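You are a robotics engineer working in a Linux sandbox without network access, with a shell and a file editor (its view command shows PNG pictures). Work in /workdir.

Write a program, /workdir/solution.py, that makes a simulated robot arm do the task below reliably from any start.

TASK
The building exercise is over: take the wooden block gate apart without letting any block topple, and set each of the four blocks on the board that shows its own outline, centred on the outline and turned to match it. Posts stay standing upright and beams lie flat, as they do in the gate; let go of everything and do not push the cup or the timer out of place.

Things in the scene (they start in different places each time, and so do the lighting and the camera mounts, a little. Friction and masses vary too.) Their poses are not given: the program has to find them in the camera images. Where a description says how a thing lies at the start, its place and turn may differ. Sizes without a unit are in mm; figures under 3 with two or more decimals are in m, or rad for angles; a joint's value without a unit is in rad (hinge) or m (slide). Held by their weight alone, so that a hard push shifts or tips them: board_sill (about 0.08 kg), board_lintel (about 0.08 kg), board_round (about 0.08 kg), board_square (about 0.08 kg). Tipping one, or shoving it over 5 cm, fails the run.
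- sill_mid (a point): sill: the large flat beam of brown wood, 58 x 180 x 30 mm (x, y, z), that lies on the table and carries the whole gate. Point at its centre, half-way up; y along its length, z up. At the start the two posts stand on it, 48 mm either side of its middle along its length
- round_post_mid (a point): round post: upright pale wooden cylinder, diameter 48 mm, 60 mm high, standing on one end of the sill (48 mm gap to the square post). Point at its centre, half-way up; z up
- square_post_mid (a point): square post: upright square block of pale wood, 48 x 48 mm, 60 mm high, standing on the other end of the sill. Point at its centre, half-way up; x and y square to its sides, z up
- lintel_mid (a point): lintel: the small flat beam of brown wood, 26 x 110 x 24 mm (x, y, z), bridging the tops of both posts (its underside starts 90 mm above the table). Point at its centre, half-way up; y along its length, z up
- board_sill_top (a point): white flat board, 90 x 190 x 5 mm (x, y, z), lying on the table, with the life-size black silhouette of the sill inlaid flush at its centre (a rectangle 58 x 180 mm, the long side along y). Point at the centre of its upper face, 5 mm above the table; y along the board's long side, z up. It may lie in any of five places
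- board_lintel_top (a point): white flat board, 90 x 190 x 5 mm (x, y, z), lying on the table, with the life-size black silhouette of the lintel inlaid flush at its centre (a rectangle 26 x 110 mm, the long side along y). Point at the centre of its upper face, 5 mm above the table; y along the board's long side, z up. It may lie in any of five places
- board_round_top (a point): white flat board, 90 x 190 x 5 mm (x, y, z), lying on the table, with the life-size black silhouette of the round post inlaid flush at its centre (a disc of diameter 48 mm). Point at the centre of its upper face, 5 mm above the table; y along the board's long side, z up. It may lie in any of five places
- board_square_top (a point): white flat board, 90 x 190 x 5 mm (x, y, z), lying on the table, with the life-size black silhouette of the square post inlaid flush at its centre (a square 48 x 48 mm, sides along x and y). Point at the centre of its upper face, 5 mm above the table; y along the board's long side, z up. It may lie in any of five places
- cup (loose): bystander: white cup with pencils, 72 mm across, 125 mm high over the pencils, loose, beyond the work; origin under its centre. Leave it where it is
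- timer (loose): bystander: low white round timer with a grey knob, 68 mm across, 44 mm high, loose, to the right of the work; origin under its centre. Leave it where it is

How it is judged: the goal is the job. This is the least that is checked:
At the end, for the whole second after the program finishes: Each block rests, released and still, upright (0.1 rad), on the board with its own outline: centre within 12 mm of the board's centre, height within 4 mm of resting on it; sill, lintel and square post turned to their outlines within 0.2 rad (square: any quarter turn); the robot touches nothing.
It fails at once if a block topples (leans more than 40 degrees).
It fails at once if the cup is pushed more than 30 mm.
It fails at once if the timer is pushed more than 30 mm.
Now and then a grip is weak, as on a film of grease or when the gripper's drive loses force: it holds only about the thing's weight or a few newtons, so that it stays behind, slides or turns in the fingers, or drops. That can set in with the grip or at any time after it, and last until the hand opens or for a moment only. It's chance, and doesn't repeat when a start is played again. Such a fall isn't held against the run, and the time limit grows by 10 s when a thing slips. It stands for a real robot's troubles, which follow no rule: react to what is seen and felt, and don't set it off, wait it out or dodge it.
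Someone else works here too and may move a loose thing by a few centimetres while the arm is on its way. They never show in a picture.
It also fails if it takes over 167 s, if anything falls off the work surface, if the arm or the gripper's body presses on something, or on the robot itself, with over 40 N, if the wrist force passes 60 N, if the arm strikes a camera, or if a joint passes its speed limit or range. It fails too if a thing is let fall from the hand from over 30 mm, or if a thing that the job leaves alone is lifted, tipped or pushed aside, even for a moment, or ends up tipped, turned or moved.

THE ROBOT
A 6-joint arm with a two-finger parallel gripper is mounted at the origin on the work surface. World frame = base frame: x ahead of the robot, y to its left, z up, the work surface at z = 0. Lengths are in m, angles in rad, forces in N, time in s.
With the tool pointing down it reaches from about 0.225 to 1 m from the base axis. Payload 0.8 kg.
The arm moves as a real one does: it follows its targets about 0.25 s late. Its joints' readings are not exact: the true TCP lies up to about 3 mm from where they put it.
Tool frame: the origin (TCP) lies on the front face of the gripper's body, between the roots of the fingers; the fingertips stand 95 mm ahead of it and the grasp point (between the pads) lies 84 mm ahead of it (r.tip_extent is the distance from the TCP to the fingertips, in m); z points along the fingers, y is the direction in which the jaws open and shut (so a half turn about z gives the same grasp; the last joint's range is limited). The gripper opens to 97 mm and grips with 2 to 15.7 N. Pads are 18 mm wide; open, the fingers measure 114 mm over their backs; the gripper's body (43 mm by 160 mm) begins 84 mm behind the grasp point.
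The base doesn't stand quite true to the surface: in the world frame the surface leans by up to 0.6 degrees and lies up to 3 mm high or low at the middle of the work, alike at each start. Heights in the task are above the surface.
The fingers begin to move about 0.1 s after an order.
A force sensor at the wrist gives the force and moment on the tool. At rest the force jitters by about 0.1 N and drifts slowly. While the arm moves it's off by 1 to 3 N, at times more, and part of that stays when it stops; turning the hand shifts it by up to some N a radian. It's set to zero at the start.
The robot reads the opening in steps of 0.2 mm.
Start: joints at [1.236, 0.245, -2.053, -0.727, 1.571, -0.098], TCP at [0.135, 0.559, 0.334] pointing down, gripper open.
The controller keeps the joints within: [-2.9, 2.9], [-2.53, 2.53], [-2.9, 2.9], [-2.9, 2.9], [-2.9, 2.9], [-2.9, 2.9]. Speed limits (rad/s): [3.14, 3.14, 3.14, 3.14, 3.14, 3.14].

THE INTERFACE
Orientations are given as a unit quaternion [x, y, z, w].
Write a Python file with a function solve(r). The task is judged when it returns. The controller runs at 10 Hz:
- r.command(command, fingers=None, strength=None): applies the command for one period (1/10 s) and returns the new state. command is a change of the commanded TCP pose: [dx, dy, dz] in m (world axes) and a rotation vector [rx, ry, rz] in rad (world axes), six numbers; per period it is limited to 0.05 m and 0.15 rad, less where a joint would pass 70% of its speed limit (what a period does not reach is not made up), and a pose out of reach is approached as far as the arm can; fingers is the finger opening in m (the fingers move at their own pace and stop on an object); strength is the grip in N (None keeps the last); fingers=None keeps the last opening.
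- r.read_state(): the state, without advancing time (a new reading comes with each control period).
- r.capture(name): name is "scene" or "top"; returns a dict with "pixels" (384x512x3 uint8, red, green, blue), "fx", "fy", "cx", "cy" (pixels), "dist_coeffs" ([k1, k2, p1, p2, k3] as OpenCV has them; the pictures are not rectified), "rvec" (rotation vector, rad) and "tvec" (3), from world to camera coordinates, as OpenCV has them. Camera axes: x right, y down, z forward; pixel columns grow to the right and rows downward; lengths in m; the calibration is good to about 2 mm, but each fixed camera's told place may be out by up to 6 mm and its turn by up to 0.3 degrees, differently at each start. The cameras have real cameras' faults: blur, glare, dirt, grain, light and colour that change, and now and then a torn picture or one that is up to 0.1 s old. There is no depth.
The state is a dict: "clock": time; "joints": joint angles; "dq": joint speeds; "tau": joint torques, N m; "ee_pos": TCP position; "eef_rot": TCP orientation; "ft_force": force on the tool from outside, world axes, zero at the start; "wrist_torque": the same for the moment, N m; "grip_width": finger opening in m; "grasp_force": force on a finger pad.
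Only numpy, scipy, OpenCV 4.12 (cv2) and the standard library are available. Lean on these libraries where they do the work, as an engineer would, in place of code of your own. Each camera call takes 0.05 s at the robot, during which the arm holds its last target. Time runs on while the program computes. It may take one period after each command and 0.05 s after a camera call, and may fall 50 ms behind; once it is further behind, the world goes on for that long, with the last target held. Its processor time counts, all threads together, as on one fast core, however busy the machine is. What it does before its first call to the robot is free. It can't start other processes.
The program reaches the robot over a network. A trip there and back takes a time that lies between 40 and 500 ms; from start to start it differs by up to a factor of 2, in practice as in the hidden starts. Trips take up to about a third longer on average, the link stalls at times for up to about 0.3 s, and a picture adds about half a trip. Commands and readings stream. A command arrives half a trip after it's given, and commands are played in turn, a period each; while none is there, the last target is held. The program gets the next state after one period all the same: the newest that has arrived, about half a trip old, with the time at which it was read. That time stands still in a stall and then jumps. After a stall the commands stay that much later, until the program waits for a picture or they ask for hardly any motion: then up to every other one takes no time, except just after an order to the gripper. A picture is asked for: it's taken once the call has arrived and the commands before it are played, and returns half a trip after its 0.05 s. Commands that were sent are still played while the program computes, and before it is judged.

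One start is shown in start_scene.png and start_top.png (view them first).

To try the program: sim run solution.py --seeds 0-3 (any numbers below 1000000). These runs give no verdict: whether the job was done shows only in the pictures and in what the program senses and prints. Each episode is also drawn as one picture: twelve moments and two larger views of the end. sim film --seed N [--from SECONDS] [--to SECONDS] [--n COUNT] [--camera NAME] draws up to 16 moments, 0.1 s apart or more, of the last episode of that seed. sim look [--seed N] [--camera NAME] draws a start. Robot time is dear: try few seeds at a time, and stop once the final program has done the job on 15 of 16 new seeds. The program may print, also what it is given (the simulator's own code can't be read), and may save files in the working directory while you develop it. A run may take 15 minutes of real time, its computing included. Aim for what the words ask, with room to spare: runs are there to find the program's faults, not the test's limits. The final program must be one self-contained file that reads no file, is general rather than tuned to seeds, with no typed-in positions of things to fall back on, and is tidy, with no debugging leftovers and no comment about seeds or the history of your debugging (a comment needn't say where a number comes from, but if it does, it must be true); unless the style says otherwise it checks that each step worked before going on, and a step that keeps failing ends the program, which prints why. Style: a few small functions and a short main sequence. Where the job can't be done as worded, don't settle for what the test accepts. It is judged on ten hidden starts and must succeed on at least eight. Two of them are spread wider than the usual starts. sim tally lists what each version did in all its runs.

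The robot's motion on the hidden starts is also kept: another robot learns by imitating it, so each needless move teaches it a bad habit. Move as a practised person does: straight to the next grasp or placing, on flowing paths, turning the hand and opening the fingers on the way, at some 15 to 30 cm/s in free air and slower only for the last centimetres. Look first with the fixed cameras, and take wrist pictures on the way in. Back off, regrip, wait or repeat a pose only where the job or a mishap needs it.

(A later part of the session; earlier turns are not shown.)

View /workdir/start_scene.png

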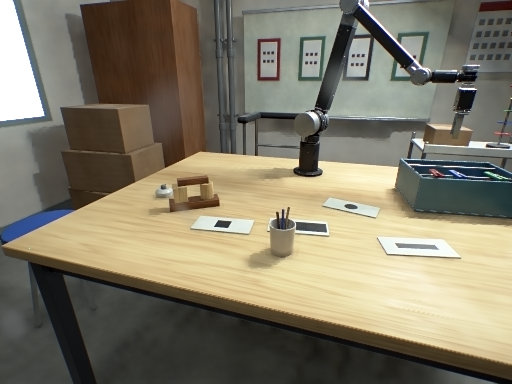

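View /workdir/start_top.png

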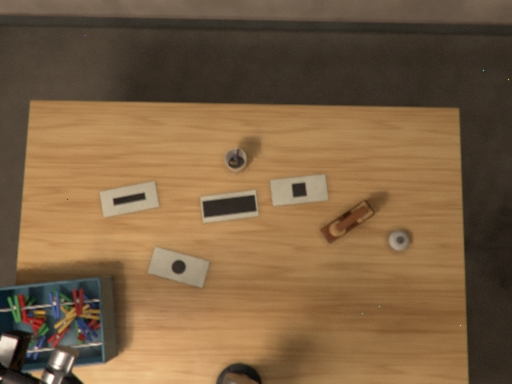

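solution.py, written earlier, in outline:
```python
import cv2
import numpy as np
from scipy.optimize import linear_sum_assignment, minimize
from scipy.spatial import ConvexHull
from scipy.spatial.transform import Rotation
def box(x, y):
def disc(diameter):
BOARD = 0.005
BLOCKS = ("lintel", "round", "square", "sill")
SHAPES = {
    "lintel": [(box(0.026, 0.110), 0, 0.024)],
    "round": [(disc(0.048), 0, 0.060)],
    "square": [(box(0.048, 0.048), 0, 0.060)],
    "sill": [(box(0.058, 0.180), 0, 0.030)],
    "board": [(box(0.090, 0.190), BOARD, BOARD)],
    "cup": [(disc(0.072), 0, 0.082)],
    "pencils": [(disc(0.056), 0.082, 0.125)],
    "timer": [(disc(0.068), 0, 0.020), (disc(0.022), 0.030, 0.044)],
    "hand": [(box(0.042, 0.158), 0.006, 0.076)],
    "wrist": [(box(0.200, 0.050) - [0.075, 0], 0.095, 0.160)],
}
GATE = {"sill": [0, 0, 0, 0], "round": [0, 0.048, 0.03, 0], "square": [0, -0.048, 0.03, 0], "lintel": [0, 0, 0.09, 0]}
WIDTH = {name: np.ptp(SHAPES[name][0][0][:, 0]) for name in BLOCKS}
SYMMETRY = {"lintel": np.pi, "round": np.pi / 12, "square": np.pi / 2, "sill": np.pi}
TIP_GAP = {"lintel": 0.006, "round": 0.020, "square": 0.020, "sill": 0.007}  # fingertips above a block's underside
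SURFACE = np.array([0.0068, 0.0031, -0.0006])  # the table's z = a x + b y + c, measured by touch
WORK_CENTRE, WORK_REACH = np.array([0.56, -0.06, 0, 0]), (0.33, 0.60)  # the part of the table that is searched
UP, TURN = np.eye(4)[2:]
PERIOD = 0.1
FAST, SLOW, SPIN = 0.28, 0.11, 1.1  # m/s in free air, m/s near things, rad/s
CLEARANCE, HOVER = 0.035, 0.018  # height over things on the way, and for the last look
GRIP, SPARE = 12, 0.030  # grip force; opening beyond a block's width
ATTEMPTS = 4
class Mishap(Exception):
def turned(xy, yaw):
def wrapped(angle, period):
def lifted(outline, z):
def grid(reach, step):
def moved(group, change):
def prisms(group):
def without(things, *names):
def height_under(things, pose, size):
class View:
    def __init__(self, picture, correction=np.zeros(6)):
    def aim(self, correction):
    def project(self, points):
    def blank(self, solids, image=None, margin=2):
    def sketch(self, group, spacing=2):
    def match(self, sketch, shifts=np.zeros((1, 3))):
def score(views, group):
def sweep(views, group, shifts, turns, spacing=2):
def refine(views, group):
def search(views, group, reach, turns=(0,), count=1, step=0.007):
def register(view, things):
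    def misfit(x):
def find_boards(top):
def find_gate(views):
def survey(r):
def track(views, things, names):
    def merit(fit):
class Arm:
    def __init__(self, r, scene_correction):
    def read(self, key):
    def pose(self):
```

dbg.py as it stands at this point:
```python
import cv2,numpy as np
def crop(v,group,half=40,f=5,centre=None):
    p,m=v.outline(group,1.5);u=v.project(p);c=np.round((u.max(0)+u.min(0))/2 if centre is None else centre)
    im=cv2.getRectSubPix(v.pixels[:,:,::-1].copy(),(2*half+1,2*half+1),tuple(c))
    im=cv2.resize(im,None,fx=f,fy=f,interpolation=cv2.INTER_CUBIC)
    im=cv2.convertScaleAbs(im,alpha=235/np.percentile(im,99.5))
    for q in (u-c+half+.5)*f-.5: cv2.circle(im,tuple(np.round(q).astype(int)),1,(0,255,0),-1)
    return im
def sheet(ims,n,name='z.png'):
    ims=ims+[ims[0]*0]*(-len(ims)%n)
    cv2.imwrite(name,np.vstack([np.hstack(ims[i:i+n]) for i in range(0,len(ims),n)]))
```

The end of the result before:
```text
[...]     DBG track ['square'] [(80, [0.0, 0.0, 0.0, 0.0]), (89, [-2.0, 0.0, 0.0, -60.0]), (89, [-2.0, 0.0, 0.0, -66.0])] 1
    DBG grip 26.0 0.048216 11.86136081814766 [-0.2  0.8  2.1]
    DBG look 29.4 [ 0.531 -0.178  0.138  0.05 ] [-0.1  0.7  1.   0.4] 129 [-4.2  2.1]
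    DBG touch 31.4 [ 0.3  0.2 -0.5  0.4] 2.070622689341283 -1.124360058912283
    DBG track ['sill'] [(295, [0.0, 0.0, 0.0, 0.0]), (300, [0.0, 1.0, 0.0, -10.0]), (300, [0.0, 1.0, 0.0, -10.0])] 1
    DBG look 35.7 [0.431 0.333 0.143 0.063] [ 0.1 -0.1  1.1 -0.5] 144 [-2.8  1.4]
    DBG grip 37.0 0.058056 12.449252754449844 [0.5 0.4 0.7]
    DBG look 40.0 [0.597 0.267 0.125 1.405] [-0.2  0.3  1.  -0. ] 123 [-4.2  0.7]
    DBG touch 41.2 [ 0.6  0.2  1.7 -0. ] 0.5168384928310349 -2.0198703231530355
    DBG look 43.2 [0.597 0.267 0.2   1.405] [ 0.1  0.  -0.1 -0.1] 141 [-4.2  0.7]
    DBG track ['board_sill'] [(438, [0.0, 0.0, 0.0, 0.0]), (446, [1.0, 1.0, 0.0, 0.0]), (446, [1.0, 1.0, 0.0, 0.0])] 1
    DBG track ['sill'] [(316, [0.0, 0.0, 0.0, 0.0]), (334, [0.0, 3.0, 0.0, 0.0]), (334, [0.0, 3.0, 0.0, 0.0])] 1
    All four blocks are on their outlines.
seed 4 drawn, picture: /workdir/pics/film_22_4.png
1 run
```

```bash
cd /workdir; cat > lg.py <<'E'
import pickle,sys,numpy as np
np.set_printoptions(precision=4,suppress=True,linewidth=200)
d=pickle.load(open(f'data/run_{sys.argv[1]}.pkl','rb'));z=.33314
for c,f,s in d['log']:
    z+=c[2]
    if float(sys.argv[2])<=s['clock']<=float(sys.argv[3]): print(round(s['clock'],2),round(z,4),f,s['ee_pos'],np.round(s['ft_force'],1),np.round(s['wrist_torque'],2),round(s['grip_width'],4),round(s['grasp_force'],1))
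E
python3 lg.py 1 29.3 31.5; echo; python3 lg.py 1 10.3 11.6; echo; python3 lg.py 3 30.5 33
sed -i 's/v.outline(group,1.5)/v.sketch(group,1.5)/; s/v.pixels/v.picture["pixels"]/' dbg.py
cat > t4.py <<'E'
import pickle,sys
from solution import *
from dbg import *
ims=[]
for s in map(int,sys.argv[1:]):
  for L in pickle.load(open(f'data/run_{s}.pkl','rb'))['looks']:
    ims.append(crop(View(L['pics'][0]),{'hand':L['pose']},40,5))
sheet(ims,4)
E
python3 t4.py 3
```

View /workdir/z.png

```text
29.33 0.125 None [0.6911 0.162  0.142 ] [-1.3 -0.2 -0.9] [ 0.01  0.01 -0.01] 0.048 12.0
29.46 0.125 None [0.6926 0.1623 0.1395] [-3.  -0.2 11. ] [0.09 0.55 0.01] 0.048 12.0
29.52 0.125 None [0.6944 0.1625 0.1394] [-5.7 -0.4 18.1] [-0.11  0.96 -0.  ] 0.048 12.0
29.66 0.125 None [0.697  0.1629 0.1387] [-6.6 -1.2 24.2] [-0.31  1.06 -0.03] 0.048 12.0
29.76 0.125 None [0.6976 0.1629 0.1374] [-6.3 -2.8 24.1] [-0.6   0.87 -0.06] 0.048 12.0
29.86 0.125 None [0.6978 0.1629 0.1367] [-5.6 -2.7 24.3] [-0.6   0.81 -0.06] 0.048 12.0
29.92 0.125 None [0.6979 0.1628 0.1365] [-5.6 -3.  24.2] [-0.61  0.77 -0.07] 0.048 12.0
30.04 0.125 None [0.698  0.1628 0.1364] [-6.3 -2.9 25.1] [-0.65  0.92 -0.07] 0.048 12.0
30.14 0.125 None [0.698  0.1629 0.1364] [-6.7 -2.9 25. ] [-0.66  0.94 -0.07] 0.048 12.0
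30.22 0.125 None [0.698  0.1628 0.1364] [-6.7 -2.9 25.1] [-0.65  0.96 -0.07] 0.048 12.0
30.33 0.125 None [0.698  0.1629 0.1364] [-6.8 -3.  25. ] [-0.66  0.96 -0.07] 0.048 12.0
30.43 0.125 None [0.698  0.1628 0.1364] [-6.6 -3.  25. ] [-0.66  0.96 -0.07] 0.048 12.0
30.56 0.125 None [0.698  0.1629 0.1364] [-6.7 -2.9 25. ] [-0.66  0.96 -0.08] 0.048 12.0
30.65 0.125 None [0.698  0.1629 0.1364] [-6.5 -2.8 25.2] [-0.66  0.96 -0.07] 0.048 12.0
30.75 0.125 None [0.698  0.1629 0.1364] [-6.8 -2.9 25. ] [-0.67  0.98 -0.07] 0.048 12.0
30.85 0.125 None [0.698  0.1629 0.1364] [-6.7 -2.9 25.1] [-0.66  0.97 -0.07] 0.048 12.0
30.92 0.125 None [0.698  0.1629 0.1364] [-6.6 -2.9 25.1] [-0.66  0.96 -0.07] 0.048 12.0
31.06 0.125 None [0.698  0.1629 0.1364] [-6.7 -2.9 25.1] [-0.67  0.96 -0.07] 0.048 12.0
31.16 0.125 None [0.698  0.1629 0.1364] [-6.6 -2.9 24.9] [-0.66  0.97 -0.07] 0.048 12.0
31.26 0.125 None [0.698  0.1628 0.1364] [-6.7 -2.9 25.1] [-0.66  0.96 -0.08] 0.048 12.0
31.34 0.125 None [0.698  0.1629 0.1364] [-6.7 -2.9 25.1] [-0.67  0.97 -0.07] 0.048 12.0
31.45 0.125 None [0.698  0.1629 0.1364] [-6.8 -2.9 25. ] [-0.65  0.97 -0.07] 0.048 12.0

10.34 0.109 None [ 0.5242 -0.2929  0.1265] [ 0.5  0.2 -0.3] [-0. -0. -0.] 0.0258 12.0
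10.43 0.1084 None [ 0.5242 -0.293   0.1249] [0.4 0.5 0.2] [ 0.   -0.01  0.  ] 0.0258 12.0
10.55 0.1084 None [ 0.524  -0.2932  0.1205] [ 0.3  0.1 -0.8] [ 0.   -0.01  0.  ] 0.0258 12.0
10.62 0.1084 None [ 0.5237 -0.2933  0.1169] [ 0.9 -0.  -1.2] [-0.01 -0.01 -0.01] 0.0258 12.0
10.75 0.1084 None [ 0.5233 -0.2933  0.112 ] [ 0.4  0.3 -0.8] [-0.02  0.    0.01] 0.0258 12.0
10.84 0.1084 None [ 0.524  -0.2938  0.1113] [-0.7  1.6  5.8] [ 0.1   0.16 -0.  ] 0.0258 12.0
10.95 0.1084 0.055999999999999994 [ 0.5245 -0.2941  0.1112] [-0.9  1.8  6.8] [ 0.15  0.19 -0.01] 0.0258 12.0
11.04 0.1084 0.055999999999999994 [ 0.5246 -0.2942  0.1112] [-1.1  1.7  7.2] [ 0.19  0.2  -0.01] 0.0258 12.0
11.14 0.1084 0.055999999999999994 [ 0.5246 -0.2942  0.1112] [-1.   1.9  7.4] [0.2  0.21 0.  ] 0.0258 12.0
11.25 0.1084 0.055999999999999994 [ 0.5245 -0.2941  0.1105] [0.4 0.1 0.1] [-0.02  0.01  0.01] 0.031 0.0
11.41 0.1094 None [ 0.5243 -0.294   0.1096] [ 0.6  0.3 -0.3] [ 0.01  0.   -0.  ] 0.0519 0.0
11.48 0.113 None [ 0.5243 -0.294   0.1096] [0.6 0.2 0.1] [-0.01 -0.01 -0.01] 0.0551 0.0
11.55 0.1204 None [ 0.5243 -0.294   0.1096] [0.7 0.3 0. ] [-0.01  0.    0.  ] 0.0558 0.0

30.58 0.1236 None [0.4349 0.2852 0.1366] [-3.4 -3.1 21.5] [-0.54  0.62 -0.03] 0.048 12.0
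30.7 0.1236 None [0.4361 0.2853 0.1331] [-2.3 -2.9 21.7] [-0.57  0.41 -0.02] 0.048 12.0
30.8 0.1236 None [0.4366 0.2852 0.1309] [-2.2 -2.4 21.4] [-0.52  0.36 -0.04] 0.048 12.0
30.89 0.1236 None [0.4368 0.2852 0.13  ] [-2.  -2.7 21.7] [-0.51  0.35 -0.03] 0.048 12.0
30.99 0.1236 None [0.4369 0.2852 0.1296] [-2.3 -2.5 21.7] [-0.52  0.36 -0.02] 0.048 12.0
31.1 0.1236 None [0.4369 0.2852 0.1295] [-3.5 -3.2 23.4] [-0.68  0.61 -0.04] 0.048 12.0
31.19 0.1236 None [0.4369 0.2852 0.1295] [-3.6 -3.1 23.2] [-0.68  0.62 -0.05] 0.048 12.0
31.3 0.1236 None [0.4369 0.2852 0.1295] [-3.5 -3.2 23.2] [-0.69  0.63 -0.04] 0.048 12.0
31.4 0.1236 None [0.4369 0.2852 0.1295] [-3.6 -3.1 23.2] [-0.7   0.64 -0.03] 0.048 12.0
31.48 0.1236 None [0.4369 0.2852 0.1295] [-3.5 -3.2 23.1] [-0.69  0.63 -0.04] 0.048 12.0
31.59 0.1236 None [0.4368 0.2852 0.1295] [-3.4 -3.1 23.1] [-0.67  0.63 -0.06] 0.048 12.0
31.69 0.1236 None [0.4369 0.2852 0.1295] [-3.6 -3.1 23.3] [-0.69  0.63 -0.04] 0.048 12.0
31.8 0.1236 None [0.4369 0.2852 0.1295] [-3.5 -3.2 23.1] [-0.7   0.64 -0.04] 0.048 12.0
31.9 0.1236 None [0.4369 0.2852 0.1295] [-3.5 -3.1 23.1] [-0.69  0.63 -0.04] 0.048 12.0
32.0 0.1236 None [0.4369 0.2852 0.1295] [-3.5 -3.2 23.1] [-0.69  0.63 -0.03] 0.048 12.0
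32.08 0.1236 None [0.4369 0.2852 0.1295] [-3.5 -3.  23.1] [-0.69  0.63 -0.05] 0.048 12.0
32.17 0.1236 None [0.4369 0.2852 0.1295] [-3.5 -3.3 23.1] [-0.69  0.63 -0.04] 0.048 12.0
32.3 0.1236 None [0.4369 0.2852 0.1295] [-3.6 -3.2 23.2] [-0.69  0.64 -0.04] 0.048 12.0
32.4 0.1236 None [0.4369 0.2852 0.1295] [-3.6 -3.3 23.2] [-0.69  0.62 -0.03] 0.048 12.0
32.48 0.1236 None [0.4369 0.2852 0.1295] [-3.4 -3.2 23. ] [-0.7   0.64 -0.04] 0.048 12.0
32.6 0.1236 None [0.4369 0.2852 0.1295] [-3.6 -3.2 23.1] [-0.7   0.63 -0.04] 0.048 12.0
32.7 0.1236 None [0.4369 0.2852 0.1295] [-3.6 -3.4 23.1] [-0.69  0.63 -0.04] 0.048 12.0
32.79 0.1236 None [0.4369 0.2852 0.1295] [-3.7 -3.2 23.2] [-0.68  0.63 -0.04] 0.048 12.0
32.9 0.1236 None [0.4369 0.2852 0.1295] [-3.5 -3.4 23.2] [-0.69  0.64 -0.04] 0.048 12.0
32.99 0.1236 None [0.4369 0.2852 0.1295] [-3.6 -3.3 23.1] [-0.7   0.63 -0.05] 0.048 12.0
```

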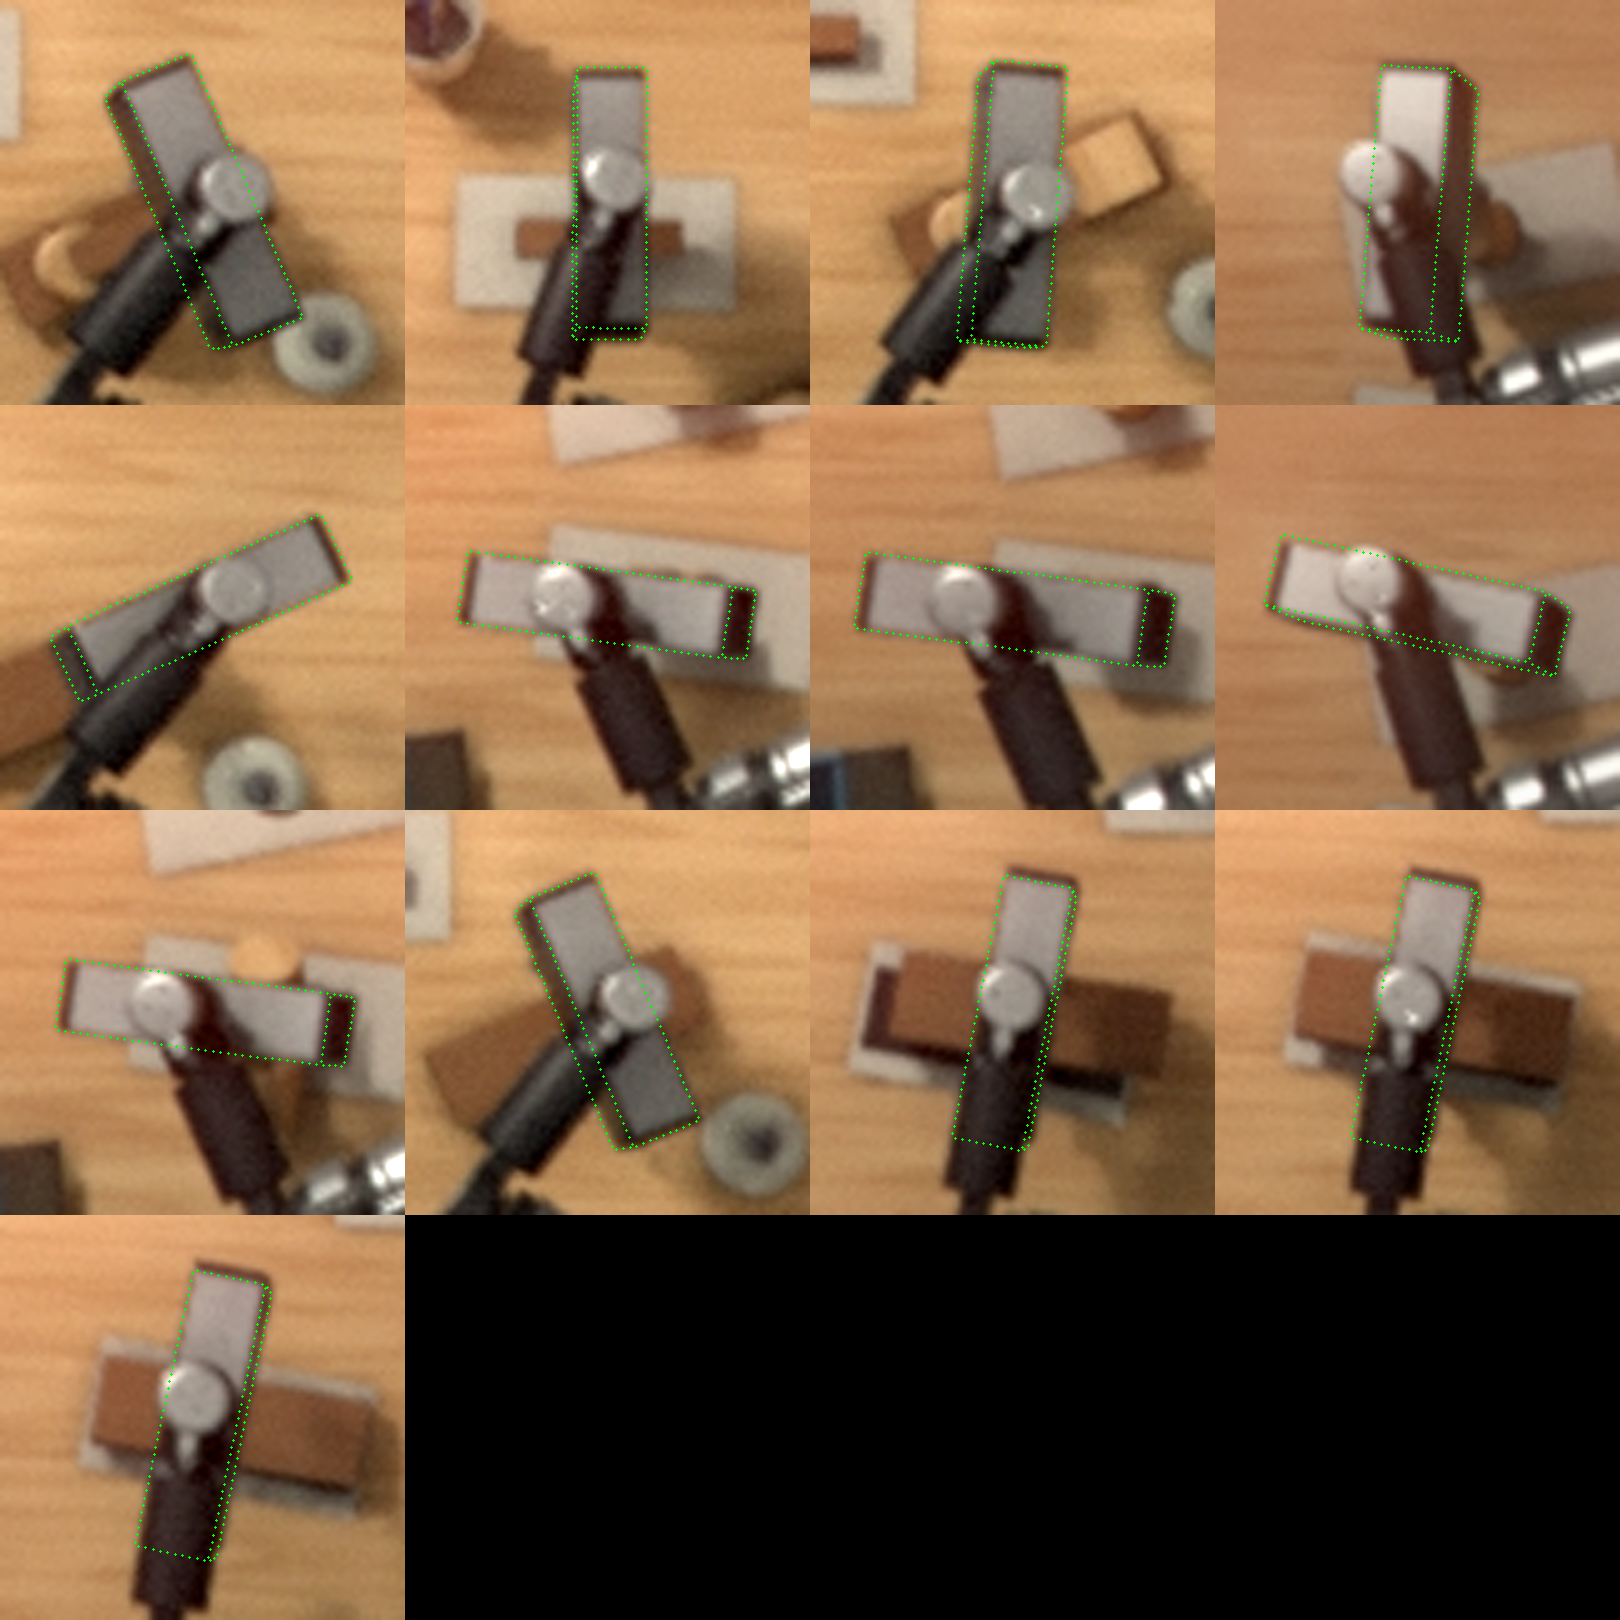

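```bash
cd /workdir; python3 lg.py 1 24.5 29.5; cat > t5.py <<'E'
import pickle,sys
from solution import *
from dbg import *
ims=[]
for s in map(int,sys.argv[1:]):
  for L in pickle.load(open(f'data/run_{s}.pkl','rb'))['looks']:
    if L['held']: ims.append(crop(View(L['pics'][1],L['corr']),{L['held']:L['pose']+L['hold']},30,5))
sheet(ims,6)
E
python3 t5.py 0 1 2 3 4
```

View /workdir/z.png

```text
24.51 0.2018 None [ 0.5564 -0.075   0.2072] [-0.7  0.4  0. ] [-0.   -0.    0.01] 0.078 0.0
24.62 0.1946 None [ 0.5564 -0.075   0.2071] [-0.7  0.3 -0. ] [ 0.01  0.01 -0.  ] 0.078 0.0
24.73 0.1845 None [ 0.5565 -0.0751  0.207 ] [-0.6  0.4  0.1] [-0.   -0.01  0.01] 0.078 0.0
24.82 0.1735 None [ 0.5567 -0.0752  0.2066] [-0.7  0.4  0. ] [ 0.01 -0.    0.02] 0.078 0.0
24.94 0.1632 None [ 0.5574 -0.0757  0.2043] [-0.3  0.4 -0.1] [0.01 0.02 0.01] 0.078 0.0
25.02 0.1551 None [ 0.5584 -0.0763  0.2006] [-0.1 -0.1  0.4] [-0.    0.    0.01] 0.078 0.0
25.11 0.1503 None [ 0.5589 -0.0768  0.1947] [0.1 0.2 0.9] [-0. -0.  0.] 0.078 0.0
25.23 0.1486 None [ 0.5572 -0.0768  0.1814] [-0.6 -0.1  0.4] [ 0.01  0.01 -0.  ] 0.078 0.0
25.34 0.1483 None [ 0.5561 -0.0767  0.1697] [-0.7  0.1 -0.2] [0.01 0.01 0.  ] 0.078 0.0
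25.44 0.1483 0 [ 0.5555 -0.0766  0.1609] [-0.6  0.   0. ] [0.01 0.   0.01] 0.078 0.0
25.51 0.1483 0 [ 0.5553 -0.0765  0.1564] [-0.2  0.3 -0.7] [-0.01  0.01  0.01] 0.078 0.0
25.63 0.1483 0 [ 0.5551 -0.0765  0.1517] [-0.5 -0.3 -0.1] [ 0.    0.01 -0.  ] 0.078 0.0
25.72 0.1483 0 [ 0.5551 -0.0765  0.1504] [-0.1  0.3 -0.2] [0.   0.   0.01] 0.0748 0.0
25.83 0.1483 0 [ 0.5552 -0.0765  0.1498] [-0.3  0.3  0.3] [-0.01  0.    0.01] 0.0595 0.0
25.93 0.1483 0 [ 0.5552 -0.0765  0.1496] [-0.8  0.9  1.3] [0.07 0.05 0.  ] 0.049 11.7
26.04 0.1492 None [ 0.5552 -0.0765  0.1496] [-1.2  0.3  1.9] [ 0.03  0.15 -0.  ] 0.049 11.7
26.14 0.1529 None [ 0.5553 -0.0765  0.1495] [-0.5 -0.2  0.3] [-0.05 -0.03  0.01] 0.048 4.0
26.23 0.1602 None [ 0.5552 -0.0765  0.1493] [-0.2 -0.2  0. ] [-0.08 -0.04  0.  ] 0.048 2.3
26.32 0.1696 None [ 0.5552 -0.0765  0.1492] [-0.2  0.   0.1] [-0.09 -0.03 -0.  ] 0.048 2.3
26.43 0.1775 None [ 0.5552 -0.0765  0.1492] [-0.3 -0.2  0. ] [-0.08 -0.04  0.  ] 0.048 2.3
26.53 0.1819 None [ 0.5545 -0.0764  0.1487] [-0.4 -0.5 -0.8] [-0.05 -0.05 -0.  ] 0.048 2.3
26.61 0.1835 None [ 0.554  -0.0762  0.1513] [-0.3  0.2 -0.8] [-0.07 -0.03  0.01] 0.048 2.3
26.73 0.1838 None [ 0.5533 -0.0761  0.161 ] [-0.9 -0.8  0.3] [-0.08 -0.02 -0.01] 0.048 2.3
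26.8 0.1837 None [ 0.5534 -0.0743  0.1662] [-1.5 -1.  -0.7] [-0.05  0.06 -0.  ] 0.048 12.0
26.93 0.1828 None [ 0.5602 -0.0642  0.1754] [-0.6 -0.3  0.3] [-0.04  0.    0.01] 0.048 12.0
27.03 0.1802 None [ 0.5694 -0.049   0.1798] [-1.2  0.5 -0.3] [-0.04  0.02  0.01] 0.048 12.0
27.12 0.176 None [ 0.5795 -0.0326  0.1846] [-0.7  0.2 -0.2] [ 0.03 -0.03  0.  ] 0.048 12.0
27.23 0.1709 None [ 0.5891 -0.0165  0.1876] [-1.1  0.2 -1. ] [-0.02  0.03  0.02] 0.048 12.0
27.32 0.1652 None [0.6    0.0025 0.188 ] [-0.6 -0.5 -0.5] [-0.02  0.01  0.  ] 0.048 12.0
27.43 0.1585 None [0.6141 0.0261 0.1874] [-1.2  0.1 -1.3] [-0.    0.   -0.01] 0.048 12.0
27.51 0.1515 None [0.6242 0.0434 0.1862] [-0.6 -0.3  0.1] [-0.01  0.01 -0.  ] 0.048 12.0
27.64 0.1461 None [0.6425 0.0748 0.182 ] [ 0.1  0.2 -1.7] [ 0.01 -0.01  0.  ] 0.048 12.0
27.73 0.1436 None [0.6538 0.0944 0.1785] [-0.6  0.3 -1.2] [ 0.   -0.01  0.01] 0.048 12.0
27.84 0.143 None [0.6684 0.1197 0.1724] [-0.7  1.  -0.5] [ 0.03 -0.02 -0.01] 0.048 12.0
28.35 0.143 None [0.6898 0.1599 0.1457] [-0.4  0.1 -1. ] [-0.    0.   -0.01] 0.048 12.0
28.86 0.1421 None [0.6907 0.1619 0.1438] [-0.8  0.2 -1.1] [0.   0.01 0.  ] 0.048 12.0
28.95 0.1388 None [0.6908 0.162  0.1438] [-0.7  0.4 -1.3] [0.   0.   0.01] 0.048 12.0
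29.05 0.1334 None [0.6908 0.162  0.1438] [-0.6  0.3 -1.4] [ 0.01  0.01 -0.  ] 0.048 12.0
29.14 0.1283 None [0.6908 0.162  0.1437] [-0.7  0.4 -1.3] [ 0.01  0.02 -0.  ] 0.048 12.0
29.25 0.1256 None [0.6909 0.162  0.1433] [-1.   0.4 -1.2] [0.01 0.01 0.01] 0.048 12.0
29.33 0.125 None [0.6911 0.162  0.142 ] [-1.3 -0.2 -0.9] [ 0.01  0.01 -0.01] 0.048 12.0
29.46 0.125 None [0.6926 0.1623 0.1395] [-3.  -0.2 11. ] [0.09 0.55 0.01] 0.048 12.0
```

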